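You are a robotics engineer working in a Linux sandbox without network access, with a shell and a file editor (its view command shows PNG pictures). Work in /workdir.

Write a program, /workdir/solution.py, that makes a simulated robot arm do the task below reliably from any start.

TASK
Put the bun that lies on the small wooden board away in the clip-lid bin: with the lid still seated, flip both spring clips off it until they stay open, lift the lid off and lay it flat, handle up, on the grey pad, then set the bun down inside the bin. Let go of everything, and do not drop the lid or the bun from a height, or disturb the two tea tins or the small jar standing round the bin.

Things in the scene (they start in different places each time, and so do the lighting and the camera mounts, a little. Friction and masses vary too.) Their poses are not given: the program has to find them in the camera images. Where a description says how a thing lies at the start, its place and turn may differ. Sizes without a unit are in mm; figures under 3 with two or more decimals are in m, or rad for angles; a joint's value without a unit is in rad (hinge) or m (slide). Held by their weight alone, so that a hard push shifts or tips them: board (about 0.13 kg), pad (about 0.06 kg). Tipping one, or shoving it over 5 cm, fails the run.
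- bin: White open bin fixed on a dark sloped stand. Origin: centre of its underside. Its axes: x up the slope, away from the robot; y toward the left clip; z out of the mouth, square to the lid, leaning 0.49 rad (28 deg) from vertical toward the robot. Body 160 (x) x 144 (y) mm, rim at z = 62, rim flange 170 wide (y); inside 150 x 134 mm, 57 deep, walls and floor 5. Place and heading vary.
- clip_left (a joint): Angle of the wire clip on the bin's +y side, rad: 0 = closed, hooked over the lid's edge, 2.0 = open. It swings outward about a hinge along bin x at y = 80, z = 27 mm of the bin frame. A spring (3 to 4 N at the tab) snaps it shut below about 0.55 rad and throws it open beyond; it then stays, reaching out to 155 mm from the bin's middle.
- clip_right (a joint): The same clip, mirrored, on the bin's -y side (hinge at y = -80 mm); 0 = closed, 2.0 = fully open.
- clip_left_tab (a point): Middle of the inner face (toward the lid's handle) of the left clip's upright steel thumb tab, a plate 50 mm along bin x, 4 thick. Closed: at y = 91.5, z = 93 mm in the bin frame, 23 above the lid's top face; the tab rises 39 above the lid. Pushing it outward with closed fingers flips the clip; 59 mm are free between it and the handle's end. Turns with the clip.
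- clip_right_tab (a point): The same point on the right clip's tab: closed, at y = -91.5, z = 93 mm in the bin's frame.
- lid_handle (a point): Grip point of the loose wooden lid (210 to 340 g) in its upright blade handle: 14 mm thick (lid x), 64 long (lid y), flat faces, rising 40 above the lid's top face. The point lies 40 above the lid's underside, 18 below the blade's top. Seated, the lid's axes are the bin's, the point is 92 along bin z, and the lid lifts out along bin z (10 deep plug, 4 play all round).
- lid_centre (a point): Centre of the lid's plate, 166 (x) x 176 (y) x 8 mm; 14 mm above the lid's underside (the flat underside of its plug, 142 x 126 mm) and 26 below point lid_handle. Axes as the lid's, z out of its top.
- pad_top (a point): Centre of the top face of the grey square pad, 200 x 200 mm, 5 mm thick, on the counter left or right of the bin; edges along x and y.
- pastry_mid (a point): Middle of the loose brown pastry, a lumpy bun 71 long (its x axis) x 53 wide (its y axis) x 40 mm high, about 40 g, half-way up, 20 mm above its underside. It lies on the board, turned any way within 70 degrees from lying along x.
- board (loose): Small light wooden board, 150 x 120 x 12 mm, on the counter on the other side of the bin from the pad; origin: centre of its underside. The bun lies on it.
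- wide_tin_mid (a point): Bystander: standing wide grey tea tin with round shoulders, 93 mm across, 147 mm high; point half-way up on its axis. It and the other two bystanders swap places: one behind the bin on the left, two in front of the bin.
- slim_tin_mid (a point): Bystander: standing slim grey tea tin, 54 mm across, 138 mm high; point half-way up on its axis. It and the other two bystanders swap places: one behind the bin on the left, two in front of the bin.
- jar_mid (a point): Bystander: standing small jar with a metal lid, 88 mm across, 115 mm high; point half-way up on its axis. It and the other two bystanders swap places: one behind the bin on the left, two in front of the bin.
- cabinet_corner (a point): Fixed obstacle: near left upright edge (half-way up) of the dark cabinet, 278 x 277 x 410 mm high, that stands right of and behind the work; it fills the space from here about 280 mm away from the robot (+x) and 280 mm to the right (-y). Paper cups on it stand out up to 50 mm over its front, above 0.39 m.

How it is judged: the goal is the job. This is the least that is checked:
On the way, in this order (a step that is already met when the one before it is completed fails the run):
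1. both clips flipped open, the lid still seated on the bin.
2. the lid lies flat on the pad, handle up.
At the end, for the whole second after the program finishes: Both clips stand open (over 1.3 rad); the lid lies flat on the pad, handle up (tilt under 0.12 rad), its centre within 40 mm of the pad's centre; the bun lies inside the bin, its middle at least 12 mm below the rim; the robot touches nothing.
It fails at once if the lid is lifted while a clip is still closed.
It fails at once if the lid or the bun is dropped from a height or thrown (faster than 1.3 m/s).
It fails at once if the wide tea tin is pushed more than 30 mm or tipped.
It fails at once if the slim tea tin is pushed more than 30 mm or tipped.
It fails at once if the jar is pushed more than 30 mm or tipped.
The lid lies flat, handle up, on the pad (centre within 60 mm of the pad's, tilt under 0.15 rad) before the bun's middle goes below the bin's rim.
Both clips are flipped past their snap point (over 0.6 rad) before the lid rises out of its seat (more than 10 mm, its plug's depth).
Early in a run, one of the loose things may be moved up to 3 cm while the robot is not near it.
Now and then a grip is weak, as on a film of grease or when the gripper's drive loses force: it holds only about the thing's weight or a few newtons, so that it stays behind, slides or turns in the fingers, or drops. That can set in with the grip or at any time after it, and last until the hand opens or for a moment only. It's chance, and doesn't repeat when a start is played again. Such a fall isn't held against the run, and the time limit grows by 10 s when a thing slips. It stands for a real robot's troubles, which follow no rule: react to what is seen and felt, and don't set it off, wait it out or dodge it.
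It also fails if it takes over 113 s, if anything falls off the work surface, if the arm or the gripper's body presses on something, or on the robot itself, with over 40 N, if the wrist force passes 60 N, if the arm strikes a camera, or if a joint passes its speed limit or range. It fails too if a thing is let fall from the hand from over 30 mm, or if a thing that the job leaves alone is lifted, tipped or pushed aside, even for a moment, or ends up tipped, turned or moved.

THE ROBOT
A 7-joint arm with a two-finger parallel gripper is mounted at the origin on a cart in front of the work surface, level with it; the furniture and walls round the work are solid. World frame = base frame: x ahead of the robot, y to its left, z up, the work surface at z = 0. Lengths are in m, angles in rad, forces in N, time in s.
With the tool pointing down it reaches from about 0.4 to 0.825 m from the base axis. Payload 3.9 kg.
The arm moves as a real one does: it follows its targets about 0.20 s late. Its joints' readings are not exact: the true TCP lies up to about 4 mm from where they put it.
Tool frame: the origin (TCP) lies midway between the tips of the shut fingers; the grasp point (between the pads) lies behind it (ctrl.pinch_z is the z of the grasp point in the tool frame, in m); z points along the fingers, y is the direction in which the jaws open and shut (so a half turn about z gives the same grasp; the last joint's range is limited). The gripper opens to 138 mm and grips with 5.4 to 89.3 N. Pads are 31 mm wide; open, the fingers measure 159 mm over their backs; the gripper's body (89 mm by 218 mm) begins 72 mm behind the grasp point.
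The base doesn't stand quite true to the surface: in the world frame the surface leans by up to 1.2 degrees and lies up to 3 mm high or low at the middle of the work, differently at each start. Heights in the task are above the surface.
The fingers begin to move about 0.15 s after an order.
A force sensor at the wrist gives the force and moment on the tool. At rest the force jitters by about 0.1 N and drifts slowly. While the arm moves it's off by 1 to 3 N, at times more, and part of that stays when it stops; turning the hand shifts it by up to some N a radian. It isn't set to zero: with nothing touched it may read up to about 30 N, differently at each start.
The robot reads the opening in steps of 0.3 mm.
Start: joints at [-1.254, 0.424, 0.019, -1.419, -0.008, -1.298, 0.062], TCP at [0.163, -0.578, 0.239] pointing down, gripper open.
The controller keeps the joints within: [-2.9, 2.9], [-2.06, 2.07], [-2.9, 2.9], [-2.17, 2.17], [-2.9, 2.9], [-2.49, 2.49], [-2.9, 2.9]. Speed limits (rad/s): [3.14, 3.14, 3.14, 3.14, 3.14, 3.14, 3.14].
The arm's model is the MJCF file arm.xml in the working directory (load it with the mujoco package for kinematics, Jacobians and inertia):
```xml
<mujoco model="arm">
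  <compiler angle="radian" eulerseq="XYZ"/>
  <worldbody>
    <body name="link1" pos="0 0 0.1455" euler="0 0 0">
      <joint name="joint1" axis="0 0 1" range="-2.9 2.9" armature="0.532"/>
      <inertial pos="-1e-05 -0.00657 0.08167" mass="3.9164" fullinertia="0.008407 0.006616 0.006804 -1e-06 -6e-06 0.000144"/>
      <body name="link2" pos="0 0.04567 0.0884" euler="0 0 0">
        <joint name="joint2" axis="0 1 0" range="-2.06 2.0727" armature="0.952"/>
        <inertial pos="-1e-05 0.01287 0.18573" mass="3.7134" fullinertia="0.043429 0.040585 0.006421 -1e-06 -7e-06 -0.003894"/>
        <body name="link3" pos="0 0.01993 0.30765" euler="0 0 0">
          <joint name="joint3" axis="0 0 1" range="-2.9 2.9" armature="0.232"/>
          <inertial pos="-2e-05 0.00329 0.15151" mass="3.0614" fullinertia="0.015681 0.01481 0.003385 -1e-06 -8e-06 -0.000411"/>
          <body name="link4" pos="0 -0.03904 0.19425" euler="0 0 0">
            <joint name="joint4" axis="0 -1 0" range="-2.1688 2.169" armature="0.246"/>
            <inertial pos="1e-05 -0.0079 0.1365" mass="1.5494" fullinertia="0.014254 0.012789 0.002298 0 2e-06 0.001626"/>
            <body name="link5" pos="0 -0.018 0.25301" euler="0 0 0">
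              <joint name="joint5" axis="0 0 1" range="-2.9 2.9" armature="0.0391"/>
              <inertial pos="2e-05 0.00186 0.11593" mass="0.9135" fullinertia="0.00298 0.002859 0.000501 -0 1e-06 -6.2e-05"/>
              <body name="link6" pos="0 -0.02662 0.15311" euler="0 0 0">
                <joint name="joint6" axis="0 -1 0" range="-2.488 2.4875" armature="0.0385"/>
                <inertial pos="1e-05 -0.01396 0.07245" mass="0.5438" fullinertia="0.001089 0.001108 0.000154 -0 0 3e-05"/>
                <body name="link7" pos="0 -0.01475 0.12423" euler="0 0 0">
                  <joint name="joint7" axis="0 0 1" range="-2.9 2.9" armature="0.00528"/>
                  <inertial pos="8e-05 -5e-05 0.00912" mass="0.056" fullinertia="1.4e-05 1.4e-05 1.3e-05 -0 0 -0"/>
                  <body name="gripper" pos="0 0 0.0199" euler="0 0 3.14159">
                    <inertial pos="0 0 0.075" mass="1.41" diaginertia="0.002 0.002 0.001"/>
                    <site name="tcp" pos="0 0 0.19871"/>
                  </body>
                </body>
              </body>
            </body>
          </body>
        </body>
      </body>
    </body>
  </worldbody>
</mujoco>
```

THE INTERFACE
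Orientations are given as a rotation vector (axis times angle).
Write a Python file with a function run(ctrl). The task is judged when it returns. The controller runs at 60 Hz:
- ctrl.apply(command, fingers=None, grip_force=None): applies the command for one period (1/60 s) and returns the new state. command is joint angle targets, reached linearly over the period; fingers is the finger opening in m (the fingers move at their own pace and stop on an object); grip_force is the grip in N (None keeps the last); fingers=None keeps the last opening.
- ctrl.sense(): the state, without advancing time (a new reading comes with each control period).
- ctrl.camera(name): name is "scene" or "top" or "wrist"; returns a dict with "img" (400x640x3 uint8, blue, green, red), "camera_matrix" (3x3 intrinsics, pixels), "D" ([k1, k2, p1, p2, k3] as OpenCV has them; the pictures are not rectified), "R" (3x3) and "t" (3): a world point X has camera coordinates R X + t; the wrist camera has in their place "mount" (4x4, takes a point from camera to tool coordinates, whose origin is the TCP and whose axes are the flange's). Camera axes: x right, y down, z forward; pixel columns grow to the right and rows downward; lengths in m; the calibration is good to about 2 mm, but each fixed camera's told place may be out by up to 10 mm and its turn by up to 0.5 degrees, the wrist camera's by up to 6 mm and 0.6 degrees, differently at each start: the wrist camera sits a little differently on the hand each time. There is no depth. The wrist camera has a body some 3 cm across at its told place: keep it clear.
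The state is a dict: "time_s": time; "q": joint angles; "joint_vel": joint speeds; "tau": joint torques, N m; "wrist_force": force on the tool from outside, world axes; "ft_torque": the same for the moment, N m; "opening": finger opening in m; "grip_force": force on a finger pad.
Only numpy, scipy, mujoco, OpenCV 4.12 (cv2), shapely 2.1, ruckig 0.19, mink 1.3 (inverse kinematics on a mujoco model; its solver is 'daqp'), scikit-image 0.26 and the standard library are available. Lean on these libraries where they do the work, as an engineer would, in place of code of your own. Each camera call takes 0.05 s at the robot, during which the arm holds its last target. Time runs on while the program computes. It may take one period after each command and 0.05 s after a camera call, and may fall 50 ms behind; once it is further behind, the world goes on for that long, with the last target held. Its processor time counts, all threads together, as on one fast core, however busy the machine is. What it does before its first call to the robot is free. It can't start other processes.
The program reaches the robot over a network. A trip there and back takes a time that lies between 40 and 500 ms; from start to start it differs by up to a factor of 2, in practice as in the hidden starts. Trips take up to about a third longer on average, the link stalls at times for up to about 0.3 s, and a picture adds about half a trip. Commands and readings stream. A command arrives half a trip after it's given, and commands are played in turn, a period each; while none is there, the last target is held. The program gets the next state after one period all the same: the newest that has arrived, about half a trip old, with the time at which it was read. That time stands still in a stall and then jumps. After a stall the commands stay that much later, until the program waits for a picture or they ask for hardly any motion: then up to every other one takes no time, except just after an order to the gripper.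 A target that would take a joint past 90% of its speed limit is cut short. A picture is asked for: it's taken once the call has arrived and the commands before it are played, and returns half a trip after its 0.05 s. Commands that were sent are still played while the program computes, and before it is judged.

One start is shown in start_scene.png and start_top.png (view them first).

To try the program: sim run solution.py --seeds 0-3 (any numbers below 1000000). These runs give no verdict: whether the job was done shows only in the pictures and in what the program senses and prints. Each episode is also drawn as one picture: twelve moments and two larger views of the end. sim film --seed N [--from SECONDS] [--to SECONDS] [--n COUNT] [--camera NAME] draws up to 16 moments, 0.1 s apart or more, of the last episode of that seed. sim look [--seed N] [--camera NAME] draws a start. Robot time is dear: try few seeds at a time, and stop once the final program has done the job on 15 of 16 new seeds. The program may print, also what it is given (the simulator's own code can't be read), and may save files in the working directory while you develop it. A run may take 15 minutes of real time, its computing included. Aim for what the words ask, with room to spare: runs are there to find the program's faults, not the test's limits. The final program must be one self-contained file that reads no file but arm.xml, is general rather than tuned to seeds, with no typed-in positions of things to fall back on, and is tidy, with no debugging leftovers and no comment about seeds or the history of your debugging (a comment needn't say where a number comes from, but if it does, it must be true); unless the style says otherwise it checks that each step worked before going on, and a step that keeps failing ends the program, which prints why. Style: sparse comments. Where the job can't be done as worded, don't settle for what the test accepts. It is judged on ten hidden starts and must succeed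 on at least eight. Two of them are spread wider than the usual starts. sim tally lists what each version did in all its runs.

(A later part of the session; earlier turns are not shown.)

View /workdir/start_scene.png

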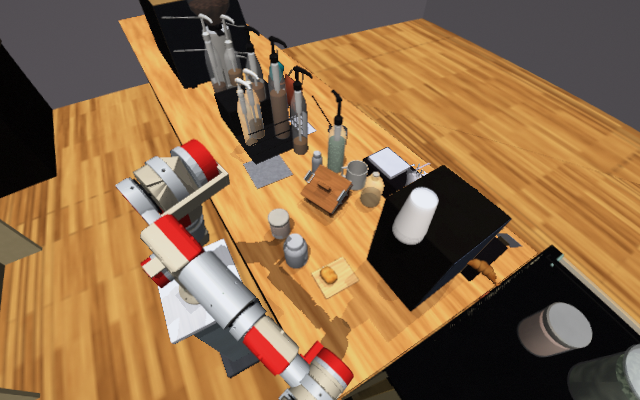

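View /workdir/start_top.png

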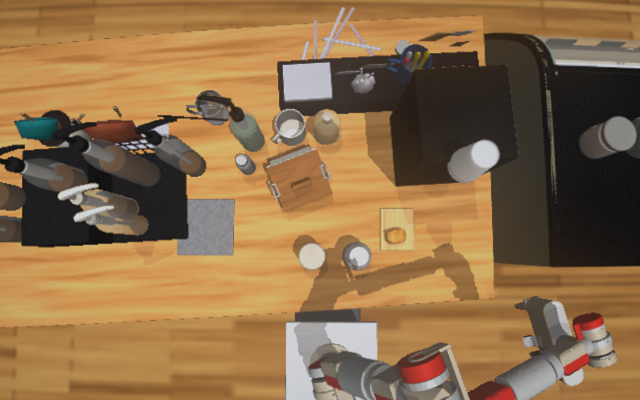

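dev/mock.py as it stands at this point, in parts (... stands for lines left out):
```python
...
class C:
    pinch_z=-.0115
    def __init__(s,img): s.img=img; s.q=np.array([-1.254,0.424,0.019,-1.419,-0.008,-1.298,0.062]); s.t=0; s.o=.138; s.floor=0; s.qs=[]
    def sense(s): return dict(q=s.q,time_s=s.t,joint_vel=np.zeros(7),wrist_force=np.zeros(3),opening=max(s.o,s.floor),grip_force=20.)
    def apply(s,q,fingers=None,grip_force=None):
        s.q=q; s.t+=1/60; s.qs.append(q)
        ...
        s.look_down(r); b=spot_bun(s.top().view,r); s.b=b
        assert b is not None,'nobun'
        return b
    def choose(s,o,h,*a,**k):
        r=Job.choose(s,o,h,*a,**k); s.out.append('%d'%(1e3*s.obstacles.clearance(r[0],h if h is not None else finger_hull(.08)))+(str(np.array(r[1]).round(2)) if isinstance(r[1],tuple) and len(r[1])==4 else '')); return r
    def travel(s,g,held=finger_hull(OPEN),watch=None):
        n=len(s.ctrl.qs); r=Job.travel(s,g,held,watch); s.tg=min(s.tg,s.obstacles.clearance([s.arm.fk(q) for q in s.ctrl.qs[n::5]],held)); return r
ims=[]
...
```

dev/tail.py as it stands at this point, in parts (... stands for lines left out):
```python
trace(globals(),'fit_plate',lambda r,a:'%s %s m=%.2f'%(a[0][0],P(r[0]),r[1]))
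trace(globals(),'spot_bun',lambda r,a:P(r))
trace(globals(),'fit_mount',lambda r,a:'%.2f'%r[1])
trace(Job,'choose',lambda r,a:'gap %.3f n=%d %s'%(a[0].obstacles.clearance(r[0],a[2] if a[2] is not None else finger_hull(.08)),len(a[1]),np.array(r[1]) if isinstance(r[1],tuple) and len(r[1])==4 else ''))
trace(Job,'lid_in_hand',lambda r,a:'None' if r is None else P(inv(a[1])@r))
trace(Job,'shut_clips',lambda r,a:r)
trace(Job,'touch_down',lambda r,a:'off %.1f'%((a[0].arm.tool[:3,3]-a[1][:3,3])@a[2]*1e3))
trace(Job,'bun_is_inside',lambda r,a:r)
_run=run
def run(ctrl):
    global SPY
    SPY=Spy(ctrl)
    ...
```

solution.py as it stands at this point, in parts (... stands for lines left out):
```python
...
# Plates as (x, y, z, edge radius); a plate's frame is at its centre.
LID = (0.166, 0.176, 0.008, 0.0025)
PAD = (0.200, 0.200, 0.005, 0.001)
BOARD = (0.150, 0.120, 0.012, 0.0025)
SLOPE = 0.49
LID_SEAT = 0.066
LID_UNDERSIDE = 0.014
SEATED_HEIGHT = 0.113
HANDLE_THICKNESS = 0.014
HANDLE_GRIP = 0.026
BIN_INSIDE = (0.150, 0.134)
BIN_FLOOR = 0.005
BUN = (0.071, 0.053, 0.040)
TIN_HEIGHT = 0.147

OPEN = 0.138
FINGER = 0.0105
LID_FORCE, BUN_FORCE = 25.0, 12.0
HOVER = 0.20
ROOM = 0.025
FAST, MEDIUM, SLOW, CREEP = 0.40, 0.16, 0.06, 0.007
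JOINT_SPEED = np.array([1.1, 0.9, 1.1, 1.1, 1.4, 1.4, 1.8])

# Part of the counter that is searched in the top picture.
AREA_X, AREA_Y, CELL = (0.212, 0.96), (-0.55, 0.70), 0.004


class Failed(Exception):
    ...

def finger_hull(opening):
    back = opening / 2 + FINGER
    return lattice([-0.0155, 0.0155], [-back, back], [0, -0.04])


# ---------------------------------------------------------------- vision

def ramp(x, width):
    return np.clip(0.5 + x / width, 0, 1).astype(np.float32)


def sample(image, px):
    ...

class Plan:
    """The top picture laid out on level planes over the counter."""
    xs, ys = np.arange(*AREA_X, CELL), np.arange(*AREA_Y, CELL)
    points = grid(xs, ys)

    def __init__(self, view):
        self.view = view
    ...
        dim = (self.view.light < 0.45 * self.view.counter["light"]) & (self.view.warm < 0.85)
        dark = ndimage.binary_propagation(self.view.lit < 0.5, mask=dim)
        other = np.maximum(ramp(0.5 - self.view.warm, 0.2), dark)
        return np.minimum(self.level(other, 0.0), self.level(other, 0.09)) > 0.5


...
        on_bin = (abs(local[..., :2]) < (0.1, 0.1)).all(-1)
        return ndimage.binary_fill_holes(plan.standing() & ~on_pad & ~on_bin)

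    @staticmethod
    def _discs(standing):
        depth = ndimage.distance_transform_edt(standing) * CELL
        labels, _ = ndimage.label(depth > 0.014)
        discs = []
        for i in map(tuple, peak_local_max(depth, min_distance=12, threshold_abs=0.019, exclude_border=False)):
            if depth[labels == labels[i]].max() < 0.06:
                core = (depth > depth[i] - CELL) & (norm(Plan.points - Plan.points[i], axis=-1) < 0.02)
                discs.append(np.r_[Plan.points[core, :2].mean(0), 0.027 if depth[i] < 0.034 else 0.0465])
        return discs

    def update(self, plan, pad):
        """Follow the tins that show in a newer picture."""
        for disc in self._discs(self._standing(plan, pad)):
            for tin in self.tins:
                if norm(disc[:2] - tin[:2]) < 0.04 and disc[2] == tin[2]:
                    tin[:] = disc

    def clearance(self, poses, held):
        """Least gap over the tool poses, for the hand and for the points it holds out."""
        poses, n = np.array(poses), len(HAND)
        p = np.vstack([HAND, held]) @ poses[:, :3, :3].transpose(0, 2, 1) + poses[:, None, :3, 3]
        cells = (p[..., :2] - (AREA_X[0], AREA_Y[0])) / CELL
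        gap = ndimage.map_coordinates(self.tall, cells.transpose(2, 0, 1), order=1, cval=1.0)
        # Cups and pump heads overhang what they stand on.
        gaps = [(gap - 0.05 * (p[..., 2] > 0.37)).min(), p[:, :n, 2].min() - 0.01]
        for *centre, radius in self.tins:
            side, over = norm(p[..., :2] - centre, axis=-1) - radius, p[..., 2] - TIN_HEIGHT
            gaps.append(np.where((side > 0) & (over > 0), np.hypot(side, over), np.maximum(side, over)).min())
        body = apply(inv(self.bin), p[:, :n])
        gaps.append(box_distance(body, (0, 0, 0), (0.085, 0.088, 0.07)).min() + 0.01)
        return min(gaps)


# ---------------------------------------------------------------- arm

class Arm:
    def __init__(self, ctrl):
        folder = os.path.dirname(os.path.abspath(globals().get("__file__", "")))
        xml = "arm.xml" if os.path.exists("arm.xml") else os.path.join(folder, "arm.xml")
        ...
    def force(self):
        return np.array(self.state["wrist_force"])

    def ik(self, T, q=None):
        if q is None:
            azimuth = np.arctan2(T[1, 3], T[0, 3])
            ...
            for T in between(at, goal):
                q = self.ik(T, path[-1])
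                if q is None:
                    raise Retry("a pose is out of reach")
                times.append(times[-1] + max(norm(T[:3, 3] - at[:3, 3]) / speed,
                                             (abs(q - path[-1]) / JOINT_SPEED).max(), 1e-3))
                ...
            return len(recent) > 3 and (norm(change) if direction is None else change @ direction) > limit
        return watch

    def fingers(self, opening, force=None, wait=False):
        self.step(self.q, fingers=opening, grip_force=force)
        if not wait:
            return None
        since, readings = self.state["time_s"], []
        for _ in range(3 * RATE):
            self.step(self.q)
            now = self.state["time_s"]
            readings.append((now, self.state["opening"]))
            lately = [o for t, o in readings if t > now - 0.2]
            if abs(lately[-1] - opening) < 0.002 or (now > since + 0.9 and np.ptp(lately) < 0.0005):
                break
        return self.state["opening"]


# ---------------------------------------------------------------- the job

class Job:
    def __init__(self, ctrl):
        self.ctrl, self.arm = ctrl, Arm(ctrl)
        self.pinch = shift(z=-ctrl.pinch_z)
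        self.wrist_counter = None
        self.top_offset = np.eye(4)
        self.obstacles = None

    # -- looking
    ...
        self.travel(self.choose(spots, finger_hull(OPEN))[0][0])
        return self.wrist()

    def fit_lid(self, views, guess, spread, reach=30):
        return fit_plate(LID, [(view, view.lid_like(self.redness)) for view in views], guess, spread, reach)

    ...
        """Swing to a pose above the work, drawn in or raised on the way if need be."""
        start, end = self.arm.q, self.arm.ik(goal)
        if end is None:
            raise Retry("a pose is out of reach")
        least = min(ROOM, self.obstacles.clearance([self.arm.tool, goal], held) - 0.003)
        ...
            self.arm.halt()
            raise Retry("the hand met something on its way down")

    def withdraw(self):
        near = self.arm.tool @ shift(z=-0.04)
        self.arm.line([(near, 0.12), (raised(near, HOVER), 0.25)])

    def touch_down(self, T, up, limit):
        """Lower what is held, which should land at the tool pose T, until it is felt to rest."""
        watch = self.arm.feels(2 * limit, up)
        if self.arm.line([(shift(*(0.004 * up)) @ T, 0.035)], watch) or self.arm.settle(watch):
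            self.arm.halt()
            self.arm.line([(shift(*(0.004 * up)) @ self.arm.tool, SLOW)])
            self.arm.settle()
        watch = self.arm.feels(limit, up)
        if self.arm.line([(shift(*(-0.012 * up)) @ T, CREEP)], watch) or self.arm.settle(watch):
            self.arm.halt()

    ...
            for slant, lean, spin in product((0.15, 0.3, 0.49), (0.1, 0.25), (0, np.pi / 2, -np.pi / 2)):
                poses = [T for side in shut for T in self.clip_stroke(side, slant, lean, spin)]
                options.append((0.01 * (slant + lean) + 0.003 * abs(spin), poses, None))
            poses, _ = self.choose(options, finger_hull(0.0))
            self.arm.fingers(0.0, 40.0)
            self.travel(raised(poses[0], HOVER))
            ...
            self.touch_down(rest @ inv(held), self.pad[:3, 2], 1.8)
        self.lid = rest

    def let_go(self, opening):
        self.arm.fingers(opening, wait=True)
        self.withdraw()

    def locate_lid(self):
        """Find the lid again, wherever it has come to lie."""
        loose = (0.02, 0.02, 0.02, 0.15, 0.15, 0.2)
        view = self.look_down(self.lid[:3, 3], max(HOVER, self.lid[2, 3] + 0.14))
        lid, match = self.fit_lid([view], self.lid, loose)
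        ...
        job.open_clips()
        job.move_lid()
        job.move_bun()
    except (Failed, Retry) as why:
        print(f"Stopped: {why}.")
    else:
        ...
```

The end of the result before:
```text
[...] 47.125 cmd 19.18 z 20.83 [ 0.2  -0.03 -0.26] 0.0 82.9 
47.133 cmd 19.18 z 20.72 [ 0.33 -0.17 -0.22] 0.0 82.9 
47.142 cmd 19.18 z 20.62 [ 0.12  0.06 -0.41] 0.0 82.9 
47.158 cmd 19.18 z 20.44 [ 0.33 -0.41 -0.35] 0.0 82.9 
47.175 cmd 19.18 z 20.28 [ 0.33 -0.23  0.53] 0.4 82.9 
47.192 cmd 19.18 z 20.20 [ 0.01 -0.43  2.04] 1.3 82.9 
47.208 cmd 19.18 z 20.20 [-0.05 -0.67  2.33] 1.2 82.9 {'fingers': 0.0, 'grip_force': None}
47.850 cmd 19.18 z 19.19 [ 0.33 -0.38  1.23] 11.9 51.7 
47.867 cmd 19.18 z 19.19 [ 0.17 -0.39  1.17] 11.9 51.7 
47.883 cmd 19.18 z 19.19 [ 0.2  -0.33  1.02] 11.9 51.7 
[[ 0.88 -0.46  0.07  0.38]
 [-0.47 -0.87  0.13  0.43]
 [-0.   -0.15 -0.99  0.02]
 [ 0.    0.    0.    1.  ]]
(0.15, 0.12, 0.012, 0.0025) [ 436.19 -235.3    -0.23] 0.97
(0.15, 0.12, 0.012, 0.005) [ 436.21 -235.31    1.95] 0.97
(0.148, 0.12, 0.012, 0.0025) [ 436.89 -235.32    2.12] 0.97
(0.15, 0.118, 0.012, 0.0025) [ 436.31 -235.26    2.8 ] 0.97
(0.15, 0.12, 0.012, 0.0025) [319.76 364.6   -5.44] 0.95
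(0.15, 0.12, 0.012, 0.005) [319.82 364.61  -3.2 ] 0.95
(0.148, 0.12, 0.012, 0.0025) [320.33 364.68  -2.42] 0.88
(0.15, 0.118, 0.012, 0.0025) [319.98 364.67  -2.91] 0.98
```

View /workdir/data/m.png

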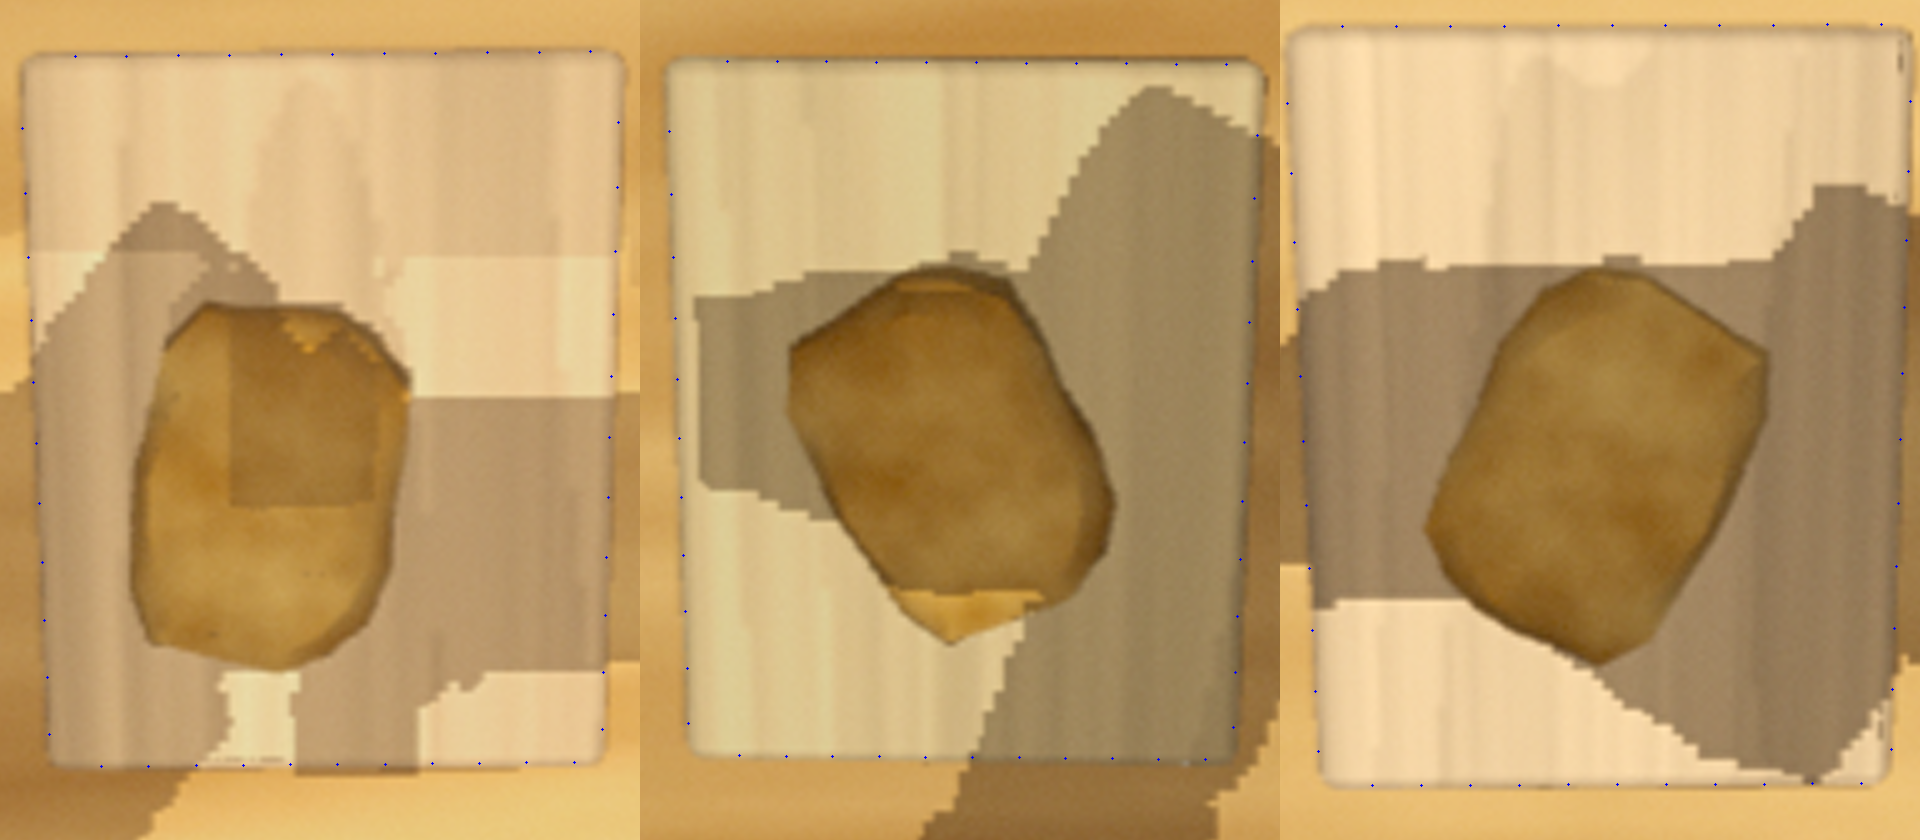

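```bash
cd /workdir; python - <<'E'
exec(open('dev/ed.py').read())
sub("BOARD = (0.150, 0.120, 0.012, 0.0025)","BOARD = (0.150, 0.120, 0.012, 0.006)")
sub("SEATED_HEIGHT = 0.113","SEATED_HEIGHT = 0.11")
sub("0.40, 0.16, 0.06, 0.007","0.40, 0.16, 0.06, 0.0035")
sub("LID_FORCE, BUN_FORCE = 25.0, 12.0","LID_FORCE, BUN_FORCE = 25.0, 12.0\nHANDLE_OPENING = 0.036")
sub("(0.212, 0.96), (-0.55, 0.70), 0.004","(0.212, 0.96), (-0.55, 0.70), 0.004\nCART_REACH = 0.25")
sub("return np.minimum(self.level(other, 0.0), self.level(other, 0.09)) > 0.5","return (np.minimum(self.level(other, 0.0), self.level(other, 0.09)) > 0.5) & (self.points[..., 0] > CART_REACH)")
sub('''    xs, ys = np.arange(*AREA_X, CELL), np.arange(*AREA_Y, CELL)
    points = grid(xs, ys)
''','''    points = grid(np.arange(*AREA_X, CELL), np.arange(*AREA_Y, CELL))
''')
sub('''[0, -0.04])

''','''[0, -0.04])


def tips_above(T, opening, level):
    """The tool pose T, raised if a fingertip would be below a level."""
    return shift(z=max(level - apply(T, finger_hull(opening))[:, 2].min(), 0.0)) @ T

''')
rep("    @staticmethod\n    def _discs","# ---------------------------------------------------------------- arm",'''    @staticmethod
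    def _discs(standing, alone=False):
        """(x, y, radius) of the round footprints; if alone, only of those that touch nothing."""
        depth = ndimage.distance_transform_edt(standing) * CELL
        labels, _ = ndimage.label(depth > 0.014)
        discs = []
        for i in map(tuple, peak_local_max(depth, min_distance=12, threshold_abs=0.019, exclude_border=False)):
            blob, away = labels == labels[i], norm(Plan.points - Plan.points[i], axis=-1)
            if depth[blob].max() < 0.06 and not (alone and away[blob].max() > depth[i]):
                core = (depth > depth[i] - CELL) & (away < 0.02)
                discs.append(np.r_[Plan.points[core, :2].mean(0), TIN_RADII[int(depth[i] > 0.034)]])
        return discs

    def update(self, plan, pad):
        """Follow the tins that show in a newer picture."""
        for disc in self._discs(self._standing(plan, pad), alone=True):
            for tin in self.tins:
                if norm(disc[:2] - tin[:2]) < 0.04 and disc[2] == tin[2]:
                    tin[:] = disc

    def clearance(self, poses, held, at_bin=False):
        """Least gap over the tool poses, for the hand and the points it holds out (which may go into the bin)."""
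        poses, n = np.array(poses), len(HAND)
        p = np.vstack([HAND, held]) @ poses[:, :3, :3].transpose(0, 2, 1) + poses[:, None, :3, 3]
        cells = (p[..., :2] - (AREA_X[0], AREA_Y[0])) / CELL
        gap = ndimage.map_coordinates(self.tall, cells.transpose(2, 0, 1), order=1, cval=1.0)
        # Cups and pump heads overhang what they stand on.
        gaps = [(gap - 0.05 * (p[..., 2] > 0.37)).min(), p[:, :n, 2].min() - 0.01]
        for *centre, radius in self.tins:
            side, over = norm(p[..., :2] - centre, axis=-1) - radius, p[..., 2] - TIN_HEIGHT
            gaps.append(np.where((side > 0) & (over > 0), np.hypot(side, over), np.maximum(side, over)).min())
        local = apply(inv(self.bin), p[:, :n] if at_bin else p)
        gaps.append(box_distance(local, (0, 0, -0.01), (0.083, 0.085, 0.072)).min())
        gaps.append(box_distance(local, (0, 0, 0.005), (0.025, 0.155, 0.027)).min())
        return min(gaps)


''')
sub("TIN_HEIGHT = 0.147","TIN_HEIGHT = 0.147\nTIN_RADII = (0.027, 0.0465)")
sub('raise Retry("a pose is out of reach")','raise Failed("a pose is out of reach")')
rep("    def fingers(self","# ---------------------------------------------------------------- the job",'''    def fingers(self, opening, force=None, wait=False):
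        self.step(self.q, fingers=opening, grip_force=force)
        since, before, readings = self.state["time_s"], self.opening, []
        while wait and abs(self.opening - opening) > 0.002:
            self.step(self.q)
            now = self.state["time_s"]
            readings.append((now, self.opening))
            lately = [o for t, o in readings if t > now - 0.25]
            stopped = abs(self.opening - before) > 0.002 and len(lately) > 8 and np.ptp(lately) < 0.0005
            if stopped or now > since + 2.5:
                break

    def grip(self, opening, force):
        """Close on a thing, afresh if the grip does not come up to strength; returns its width."""
        for _ in range(ATTEMPTS):
            self.fingers(0.0, force, wait=True)
            if self.opening < 0.005 or self.state["grip_force"] > 0.6 * force:
                return self.opening
            print("the grip is weak")
            self.fingers(opening, wait=True)
        raise Failed("the gripper has no force")


''')
sub('''    def ik(self''','''    @property
    def opening(self):
        return self.state["opening"]

    def ik(self''')
rep("    def choose(","    def travel(",'''    def choose(self, options, held=None, at_bin=False):
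        """Of (penalty, tool poses, note[, held points]) options, the roomiest within reach."""
        best, best_score = None, -np.inf
        for penalty, poses, note, *own in sorted(options, key=lambda o: o[0]):
            if best_score >= ROOM - penalty:
                break
            gap = self.obstacles.clearance(poses, own[0] if own else held, at_bin)
            if min(gap, ROOM) - penalty > best_score and gap > -0.02 and self.arm.reaches(poses):
                best, best_score = (poses, note), min(gap, ROOM) - penalty
        if best is None:
            raise Failed("no pose for the hand is both free and within reach")
        return best

''')
sub("self.choose(options, finger_hull(0.0))","self.choose(options, finger_hull(0.0), at_bin=True)")
sub('''        self.arm.line([(near, 0.12), (raised(near, HOVER), 0.25)])
''','''        self.arm.line([(near, 0.12), (raised(near, HOVER), 0.25)])
''')
rep("    def withdraw(","    def touch_down",'''    def let_go(self, opening):
        self.arm.fingers(opening, wait=True)
        if self.arm.tool[2, 3] < HOVER - 0.005:
            near = self.arm.tool @ shift(z=-0.04)
            self.arm.line([(near, 0.12), (raised(near, HOVER), 0.25)])

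''')
sub('''        watch = self.arm.feels(2 * limit, up)
        if self.arm.line([(shift(*(0.004 * up)) @ T, 0.035)], watch) or self.arm.settle(watch):
            self.arm.halt()
            self.arm.line([(shift(*(0.004 * up)) @ self.arm.tool, SLOW)])''','''        watch = self.arm.feels(2 * limit, up)
        if self.arm.line([(shift(*(0.004 * up)) @ T, 0.025)], watch) or self.arm.settle(watch):
            self.arm.halt()
            self.arm.line([(shift(*(0.004 * up)) @ self.arm.tool, SLOW)])''')
sub("shift(*(-0.012 * up))","shift(*(-0.009 * up))")
sub('''    def fit_lid(self''','''    def look_from_top(self, side):
        """A top picture with the arm swung out of the way to one side."""
        self.travel(turn("z", side * 0.95) @ shift(0.42, 0, 0.3) @ DOWN)
        self.arm.settle()
        plan = self.top()
        self.obstacles.update(plan, self.pad)
        return plan

    def fit_lid(self''')
rep("    # -- lid\n","def run(ctrl)",'''    # -- lid

    def fit_pad(self, view, reach):
        pad, match = fit_plate(PAD, [(view, view.grey)], self.pad, (0.03, 0.03, 0.01, 0.01, 0.01, 0.05), reach)
        if match > 0.5:
            self.pad = pad
        return match > 0.5

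    def locate_pad(self):
        for _ in range(ATTEMPTS):
            if self.fit_pad(self.look_down(self.pad[:3, 3]), reach=50):
                self.obstacles.update(self.top(), self.pad)
                return
            self.pad = self.look_from_top(-np.sign(self.pad[1, 3])).pad()
        raise Failed("the wrist camera cannot make out the pad")

    def lid_in_hand(self, expected):
        """Pose of the lid in the tool frame, or None if it is no longer held."""
        view = self.wrist()
        if self.arm.opening < HANDLE_THICKNESS / 2:
            return None
        tool = view.at @ inv(self.mount)
        lid, match = self.fit_lid([view], tool @ expected, (0.002, 0.006, 0.012, 0.12, 0.02, 0.02), reach=40)
        return inv(tool) @ lid if match > 0.4 else expected

    def pick_lid(self):
        """Lift the lid clear of where it lies; returns its pose in the tool frame."""
        options = []
        for y, pitch, roll, spin in product((0, -0.012, 0.012), (0, 0.08, 0.16), (0, -0.15, 0.15, -0.3, 0.3), (1, -1)):
            # A pitch keeps the gripper's body off the tins in front; the lid follows it as it lifts.
            hand = turn("x", roll) @ turn("z", spin * np.pi / 2) @ DOWN @ self.pinch
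            T = tips_above(shift(0, y, HANDLE_GRIP) @ turn("y", pitch) @ hand, HANDLE_OPENING, LID[2] / 2 + 0.005)
            upright = shift(0, y, (T @ inv(self.pinch))[2, 3]) @ hand
            penalty = 0.2 * abs(y) + 0.09 * pitch + 0.025 * abs(roll) + self.twist(self.lid @ T)
            options.append((penalty, self.approach(self.lid @ T), (T, inv(upright), 0.022 + 0.03 * pitch)))
        poses, (grasp, expected, lift) = self.choose(options, finger_hull(HANDLE_OPENING), at_bin=True)
        self.arm.fingers(OPEN)
        self.travel(poses[0])
        lid, match = self.fit_lid([self.wrist()], self.lid, (0.004, 0.004, 0.003, 0.01, 0.01, 0.02), reach=14)
        if match < 0.45:
            raise Retry("the lid is not where it was")
        self.lid, grasp, up = lid, lid @ grasp, lid[:3, 2]

        self.arm.fingers(HANDLE_OPENING, LID_FORCE)
        self.descend(grasp)
        if abs(self.arm.grip(HANDLE_OPENING, LID_FORCE) - HANDLE_THICKNESS) > 0.007:
            raise Retry("the fingers missed the handle")
        if self.arm.line([(shift(*(lift * up)) @ grasp, 0.05)], self.arm.feels(25.0)):
            self.arm.halt()
            self.arm.line([(grasp, SLOW)])
            raise Retry("the lid is caught")
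        held = self.lid_in_hand(expected)
        if held is None:
            raise Retry("the lid stayed behind")
        slid = inv(expected) @ held
        if norm(slid[:3, 3]) > 0.004 or tilt(slid) > 0.08 or self.arm.state["grip_force"] < 0.6 * LID_FORCE:
            back = shift(*(np.clip(0.002 - slid[2, 3], 0, lift) * up)) @ grasp
            if self.arm.line([(back, 0.02)], self.arm.feels(12.0)):
                self.arm.halt()
            raise Retry("the lid is sliding in the fingers")
        return held

    def place_lid(self, held):
        hull = apply(held, LID_HULL)
        height = TIN_HEIGHT + 0.03 + LID_UNDERSIDE + max(self.pad[2, 3], 0)
        options = []
        for dx, dy, yaw in product((0, -0.012, 0.012), (0, -0.012, 0.012, -0.024, 0.024), np.arange(4) * np.pi / 2):
            rest = self.pad @ shift(dx, dy, PAD[2] / 2 + LID_UNDERSIDE) @ turn("z", yaw)
            poses = [raised(rest, z) @ inv(held) for z in (height, 0.1, 0.0)]
            options.append((0.5 * np.hypot(dx, dy) + 2 * self.twist(poses[0]), poses, rest))
        poses, rest = self.choose(options, hull)

        def lost():
            return self.arm.opening < HANDLE_THICKNESS / 2

        level = shift(*self.lid[:2, 3], height) @ turn("z", heading(self.arm.tool @ held))
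        rise = [(shift(z=0.02) @ self.arm.tool, MEDIUM), (level @ inv(held), MEDIUM)]
        if self.arm.line(rise, lost):
            raise Retry("the lid slipped out of the hand")
        self.lid = rest
        if self.travel(poses[0], hull, lost) or self.arm.line([(shift(z=0.028) @ poses[-1], 0.2)], lost):
            raise Retry("the lid slipped out of the hand")
        held = self.lid_in_hand(held)
        if held is None:
            raise Retry("the lid slipped out of the hand")
        self.touch_down(rest @ inv(held), self.pad[:3, 2], 1.8)

    def locate_lid(self):
        """Find the lid again: where it should be, or else wherever it has come to lie."""
        view = self.look_down(self.lid[:3, 3], max(HOVER, self.lid[2, 3] + 0.14))
        lid, match = self.fit_lid([view], self.lid, (0.02, 0.02, 0.02, 0.15, 0.15, 0.2))
        if match > 0.7:
            self.fit_pad(view, reach=16)
            return lid

        plan = self.look_from_top(np.sign(self.pad[1, 3]) * (-1 if self.lid[2, 3] < 0.05 else 1))
        rough = plan.loose_lid(self.top_redness, 0.05)
        towards = np.sign(rough[1, 3] - self.arm.tool[1, 3])
        views = [self.look_down(rough[:3, 3] + (0, towards * dy, 0), 0.26) for dy in (-0.05, 0.05)]
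        fits = []
        for z, yaw in product((0.02, 0.07, 0.12), (0, np.pi / 2)):
            guess = shift(*plan.view.on_level(rough[:3, 3], z)) @ turn("z", heading(rough) + yaw)
            fits.append(self.fit_lid(views, guess, (0.03, 0.03, 0.04, 0.4, 0.4, 0.2), reach=45))
        lid, match = max(fits, key=lambda f: f[1])
        if match < 0.45:
            raise Failed("the lid has fallen and its pose cannot be made out")
        self.fit_pad(views[0], reach=16)
        return lid @ turn("z", np.pi) if lid[2, 0] + 0.1 * lid[0, 0] < 0 else lid

    def move_lid(self):
        self.locate_pad()
        for _ in range(ATTEMPTS):
            try:
                self.place_lid(self.pick_lid())
            except Retry as trouble:
                print(trouble)
            self.let_go(HANDLE_OPENING)
            self.lid = self.locate_lid()
            on_pad = inv(self.pad) @ self.lid
            if norm(on_pad[:2, 3]) < 0.034 and on_pad[2, 3] < 0.025 and tilt(on_pad) < 0.08:
                return
            print("the lid is not lying on the pad yet")
        raise Failed("the lid could not be laid on the pad")

    # -- bun

    def locate_bun(self, rough):
        """Pose of the bun: its height from the board under it, or else from a second view."""
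        view = self.look_down(rough)
        bun = spot_bun(view, rough)
        if bun is None:
            raise Retry("the bun is not where it was seen")
        around = bun[:3, 3] + grid(*[np.arange(-0.14, 0.141, CELL)] * 2, -BUN[2] / 2)
        pale = sample(view.pale, view.pixels(around))
        cover = box_mean(pale, *BOARD[:2]) - 0.5 * box_mean(pale, BOARD[0] + 0.03, BOARD[1] + 0.03)
        centre = around[np.unravel_index(cover.argmax(), cover.shape)]
        board, match = fit_plate(BOARD, [(view, view.pale)], shift(*centre[:2], BOARD[2] / 2),
                                 (0.02, 0.02, 0.02, 0.01, 0.01, 0.1), reach=16)
        if match > 0.6 and (abs(apply(inv(board), bun[:3, 3])[:2]) < np.divide(BOARD[:2], 2)).all():
            bun[:3, 3] = view.on_level(bun[:3, 3], board[2, 3] + (BOARD[2] + BUN[2]) / 2)
            return bun

        other = self.look_down(bun[:3, 3] - (0, 0.1 * np.sign(rough[1]), 0))
        again = spot_bun(other, bun[:3, 3])
        if again is None:
            raise Retry("the bun is hidden")
        levels = np.arange(0.012, 0.18, 0.001)
        apart = [norm(view.on_level(bun[:3, 3], z) - other.on_level(again[:3, 3], z)) for z in levels]
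        bun[:3, 3] = view.on_level(bun[:3, 3], levels[np.argmin(apart)])
        return bun

    def bun_rests(self, grasp, opening):
        """Options for setting the bun down near the low wall of the bin, held by a grasp."""
        options = []
        for yaw, slant, y in product(np.arange(8) * np.pi / 4, (0, 0.15, 0.3), (0, -0.012, 0.012)):
            lie = turn("y", slant) @ turn("z", yaw)
            under, tips = apply(lie, BUN_HULL), apply(lie @ grasp, finger_hull(opening))
            both, z = np.vstack([under, tips]), (BUN[2] / 2 - under[:, 2].min()) / 2
            if abs(both[:, 1] + y).max() < BIN_INSIDE[1] / 2 - 0.008 and z + tips[:, 2].min() > 0.003:
                T = self.bin @ shift(0.011 - BIN_INSIDE[0] / 2 - both[:, 0].min(), y, BIN_FLOOR + z) @ lie @ grasp
                near = shift(*(0.075 * self.bin[:3, 2])) @ T
                penalty = 0.02 * slant + 0.2 * abs(y) + 0.002 * abs(np.sin(2 * yaw)) + 2 * self.twist(T)
                options.append((penalty, [raised(near, HOVER + 0.01), near, T], None))
        return options

    def carry_bun(self, bun):
        options = []
        for spin, roll, pitch in product(np.arange(4) * np.pi / 2, (0, -0.2, 0.2, -0.4, 0.4), (0, -0.15, 0.15)):
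            lengthwise = abs(np.sin(spin)) > 0.5
            opening = BUN[0 if lengthwise else 1] + 0.028
            grasp = turn("z", spin) @ turn("x", pitch) @ turn("y", roll) @ DOWN @ self.pinch
            grasp = tips_above(grasp, opening, 0.008 - BUN[2] / 2)
            penalty = 0.014 * lengthwise + 0.02 * abs(roll) + 0.08 * abs(pitch) + self.twist(bun @ grasp)
            options.append((penalty, self.approach(bun @ grasp), (grasp, opening), finger_hull(opening)))
        poses, (grasp, opening) = self.choose(options)
        self.arm.fingers(opening, BUN_FORCE)
        self.travel(poses[0])
        self.descend(poses[-1])
        width = self.arm.grip(opening, BUN_FORCE)

        def lost():
            return self.arm.opening < BUN[2] / 2

        if lost():
            raise Retry("the fingers missed the bun")
        hull = np.vstack([apply(inv(grasp), BUN_HULL), finger_hull(width)])
        (hover, near, rest), _ = self.choose(self.bun_rests(grasp, width + 0.014), hull, at_bin=True)
        up = self.bin[:3, 2]
        if (self.arm.line([(shift(z=0.03) @ poses[-1], 0.08), (raised(poses[-1], HOVER + 0.01), 0.25)], lost)
                or self.travel(hover, hull, lost)
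                or self.arm.line([(near, MEDIUM), (shift(*(0.025 * up)) @ rest, 0.1)], lost)):
            raise Retry("the bun slipped out of the hand")
        self.arm.settle()
        self.touch_down(rest, up, 1.2)
        self.arm.fingers(self.arm.opening + 0.014, wait=True)
        self.arm.line([(near, 0.1), (hover, MEDIUM)])

    def bun_is_inside(self):
        view = self.look_at_bin()
        middle = BIN_FLOOR + BUN[2] / 2
        bun = spot_bun(view, apply(self.bin, (-0.015, 0, middle)), reach=0.075)
        if bun is None:
            return False
        eye, seen = apply(inv(self.bin), [view.at[:3, 3], bun[:3, 3]])
        spot = eye + (seen - eye) * (middle - eye[2]) / (seen[2] - eye[2])
        return (abs(spot[:2]) < np.divide(BIN_INSIDE, 2) - 0.012).all()

    def search_bun(self):
        """Rough place of a bun that got away: under the hand, or else anywhere in the top picture."""
        below = np.r_[self.arm.fk(self.arm.state["q"])[:2, 3], BOARD[2] + BUN[2] / 2]
        bun = spot_bun(self.look_down(below), below, reach=0.12)
        return self.look_from_top(np.sign(self.pad[1, 3])).bun(below[2]) if bun is None else bun[:3, 3]

    def move_bun(self):
        plan = self.top()
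        self.obstacles.update(plan, self.pad)
        rough = plan.bun(BOARD[2] + BUN[2] / 2)
        for _ in range(ATTEMPTS):
            try:
                self.carry_bun(self.locate_bun(rough))
                if self.bun_is_inside():
                    return
                print("the bun is not in the bin yet")
            except Retry as trouble:
                print(trouble)
                self.let_go(self.arm.opening)
            rough = self.search_bun()
            if norm(rough[:2] - self.bin[:2, 3]) < 0.12 and self.bun_is_inside():
                return
        raise Failed("the bun could not be put in the bin")


''')
sub("except (Failed, Retry) as why","except Failed as why")
save()
E
sed -i "s/a\[0\].obstacles.clearance(r\[0\],a\[2\] if a\[2\] is not None else finger_hull(.08))/a[0].obstacles.clearance(r[0],a[2] if len(a)>2 else finger_hull(.08),True)/; s/np.array(r\[1\]) if isinstance(r\[1\],tuple) and len(r\[1\])==4 else ''/'tilt %.2f'%(np.pi-tilt(r[0][-1]))/" dev/tail.py
python - <<'E'
s=open('/workdir/dev/mock.py').read()
s=s.replace("def choose(s,o,h,*a","def choose(s,o,h=None,*a").replace("finger_hull(.08)))+(str(np.array(r[1]).round(2)) if isinstance(r[1],tuple) and len(r[1])==4 else '')","finger_hull(.08),*a,**k))").replace("grip_force=20.","grip_force=25.")
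open('/workdir/dev/mock.py','w').write(s)
E
(python dev/mock.py -0.03 > data/mock1.txt &  python dev/mock.py 0.03 > data/mock2.txt &  python dev/mock.py > data/mock.txt; wait);  for f in data/mock*.txt; do echo $f; grep -E '!!!|^[a-z]|trav (-|[0-9] )| -?[0-9] .*\|.*cpu XX| -[0-9]+ |\] [0-24-9] |\] 3 .* [0-9] .*\|' $f; done
```

```text
data/mock.txt
17 lid [0.65 0.01] -0.12 pad [ 0.52  -0.334] 3 120 24 120 29 25 26 29 74 63 29 | trav 7 t 66 cpu 0.6 q3 0.02 q7 2.20 v 1.80 
21 lid [0.62 0.09] 0.03 pad [0.496 0.426] 3 119 62 119 58 7 21 21 50 59 29 | trav 21 t 64 cpu 0.4 q3 0.02 q7 2.32 v 1.80 
31 lid [0.61  0.037] 0.06 pad [ 0.488 -0.242] 3 77 37 77 25 7 53 25 46 35 20 | trav 25 t 65 cpu 0.4 q3 0.02 q7 2.53 v 1.80 
32 lid [ 0.544 -0.046] -0.02 pad [ 0.404 -0.314] 3 91 42 91 86 24 61 86 66 21 2 | trav 21 t 64 cpu 0.5 q3 0.58 q7 2.61 v 1.80 
39 lid [0.579 0.08 ] 0.11 pad [0.436 0.438] 3 118 80 118 28 14 3 52 53 53 29 | trav 3 t 64 cpu 0.7 q3 0.02 q7 2.41 v 1.80 
53 lid [0.608 0.022] -0.38 pad [0.44  0.358] 3 111 26 111 70 8 29 70 43 54 31 | trav 25 t 64 cpu 0.7 q3 0.05 q7 1.73 v 1.80 
56 lid [0.629 0.017] -0.20 pad [ 0.48  -0.378] 3 110 57 110 45 54 45 45 72 22 29 | trav 4 t 65 cpu 0.6 q3 0.02 q7 1.29 v 1.40 
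70 lid [0.574 0.104] 0.20 pad [0.4   0.446] 3 92 56 92 31 7 29 40 56 38 29 | trav 29 t 65 cpu 0.4 q3 0.02 q7 2.45 v 1.80 
76 lid [0.625 0.013] 0.12 pad [0.524 0.358] 3 103 37 103 74 49 44 74 50 12 34 | trav 8 t 66 cpu 0.4 q3 0.02 q7 1.86 v 1.80 
79 lid [ 0.643 -0.042] 0.26 pad [0.512 0.278] 3 55 8 55 102 52 60 102 36 27 34 | trav 13 t 66 cpu 0.4 q3 0.02 q7 2.32 v 1.80 
100 lid [ 0.602 -0.014] 0.34 pad [ 0.44  -0.334] 3 75 13 75 65 18 90 65 98 94 23 | trav 8 t 66 cpu 0.4 q3 0.02 q7 2.57 v 1.80 
108 lid [0.606 0.116] 0.21 pad [0.428 0.466] 3 115 72 115 42 26 -12 30 60 51 29 | trav -20 t 64 cpu 0.4 q3 0.02 q7 2.02 v 1.80 
data/mock1.txt
13 lid [0.454 0.096] -0.29 pad [ 0.32  -0.294] 3 38 16 38 102 85 57 102 77 71 23 | trav -9 t 65 cpu 0.5 q3 0.53 q7 2.31 v 1.80 
17 lid [0.62 0.01] -0.12 pad [ 0.488 -0.334] 3 119 29 119 32 26 30 32 74 63 29 | trav 4 t 66 cpu 0.7 q3 0.02 q7 2.23 v 1.80 
31 lid [0.58  0.037] 0.06 pad [ 0.46  -0.242] 3 76 36 76 25 6 53 25 46 35 23 | trav 24 t 65 cpu 0.4 q3 0.02 q7 2.56 v 1.80 
39 lid [0.549 0.081] 0.11 pad [0.404 0.438] 3 118 80 118 28 14 7 52 53 53 29 | trav 7 t 64 cpu 0.5 q3 0.35 q7 1.99 v 1.80 
56 lid [0.599 0.017] -0.20 pad [ 0.448 -0.378] 3 109 59 109 49 53 49 49 72 23 29 | trav 4 t 65 cpu 0.8 q3 0.26 q7 1.29 v 1.40 
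70 lid [0.544 0.104] 0.20 pad [0.372 0.446] 3 92 56 92 31 9 29 40 56 38 29 | trav 29 t 65 cpu 0.5 q3 0.25 q7 2.49 v 1.80 
76 lid [0.595 0.013] 0.12 pad [0.492 0.358] 3 103 38 103 74 50 48 74 49 10 29 | trav 9 t 66 cpu 0.5 q3 0.02 q7 1.87 v 1.80 
79 lid [ 0.613 -0.042] 0.26 pad [0.484 0.278] 3 54 7 54 102 51 62 102 33 26 34 | trav 7 t 66 cpu 0.4 q3 0.02 q7 2.35 v 1.80 
89 lid [0.435 0.015] 0.12 pad [ 0.316 -0.314] 3 102 58 102 86 17 60 86 146 94 | trav 31 t 53 cpu 0.5 q3 0.38 q7 2.58 v 1.80 !!!! Failed('no pose for the hand is both free and within reach')
100 lid [ 0.572 -0.014] 0.34 pad [ 0.412 -0.334] 3 74 12 74 61 17 86 61 98 94 22 | trav 7 t 66 cpu 0.4 q3 0.02 q7 2.55 v 1.80 
104 lid [0.44  0.031] 0.30 pad [0.32  0.398] 3 90 52 90 66 21 50 66 56 40 | trav 33 t 52 cpu 0.5 q3 0.58 q7 1.81 v 1.78 !!!! Failed('no pose for the hand is both free and within reach')
108 lid [0.576 0.117] 0.21 pad [0.4   0.466] 3 115 72 115 42 25 -14 27 60 50 29 | trav -24 t 64 cpu 0.4 q3 0.02 q7 2.07 v 1.80 
data/mock2.txt
31 lid [0.64  0.037] 0.06 pad [ 0.52  -0.242] 3 76 36 76 25 6 53 25 46 35 23 | trav 25 t 65 cpu 0.4 q3 0.02 q7 2.50 v 1.80 
32 lid [ 0.574 -0.046] -0.02 pad [ 0.436 -0.314] 3 91 42 91 82 24 61 82 66 21 3 | trav 29 t 64 cpu 0.5 q3 0.40 q7 2.56 v 1.80 
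39 lid [0.609 0.081] 0.11 pad [0.464 0.438] 3 118 80 118 28 14 6 52 53 53 29 | trav 6 t 64 cpu 0.4 q3 0.02 q7 2.38 v 1.80 
56 lid [0.659 0.017] -0.20 pad [ 0.508 -0.378] 3 109 59 109 49 53 49 49 72 23 29 | trav 7 t 65 cpu 0.6 q3 0.02 q7 1.30 v 1.40 
57 lid [0.638 0.042] 0.19 pad [0.48 0.41] 3 95 25 95 68 27 30 68 223 | trav 30 t 47 cpu 0.6 q3 0.42 q7 2.32 v 1.80 !!!! AssertionError('nobun')
70 lid [0.604 0.104] 0.20 pad [0.432 0.446] 3 92 56 92 31 9 29 40 56 38 29 | trav 29 t 65 cpu 0.4 q3 0.02 q7 2.41 v 1.80 
79 lid [ 0.673 -0.042] 0.26 pad [0.544 0.278] 3 54 7 54 102 51 62 102 155 | trav 7 t 48 cpu 0.4 q3 0.42 q7 2.29 v 1.80 !!!! AssertionError('nobun')
96 lid [0.605 0.049] -0.11 pad [ 0.456 -0.326] 3 98 54 98 96 23 100 96 168 | trav 22 t 46 cpu 0.3 q3 0.52 q7 2.30 v 1.80 !!!! AssertionError('nobun')
100 lid [ 0.632 -0.014] 0.34 pad [ 0.472 -0.334] 3 74 12 74 61 17 86 61 98 94 22 | trav 7 t 66 cpu 0.4 q3 0.02 q7 2.58 v 1.80 
108 lid [0.636 0.117] 0.21 pad [0.46  0.466] 3 115 72 115 42 25 -14 27 60 50 29 | trav -24 t 64 cpu 0.4 q3 0.02 q7 1.97 v 1.80
```

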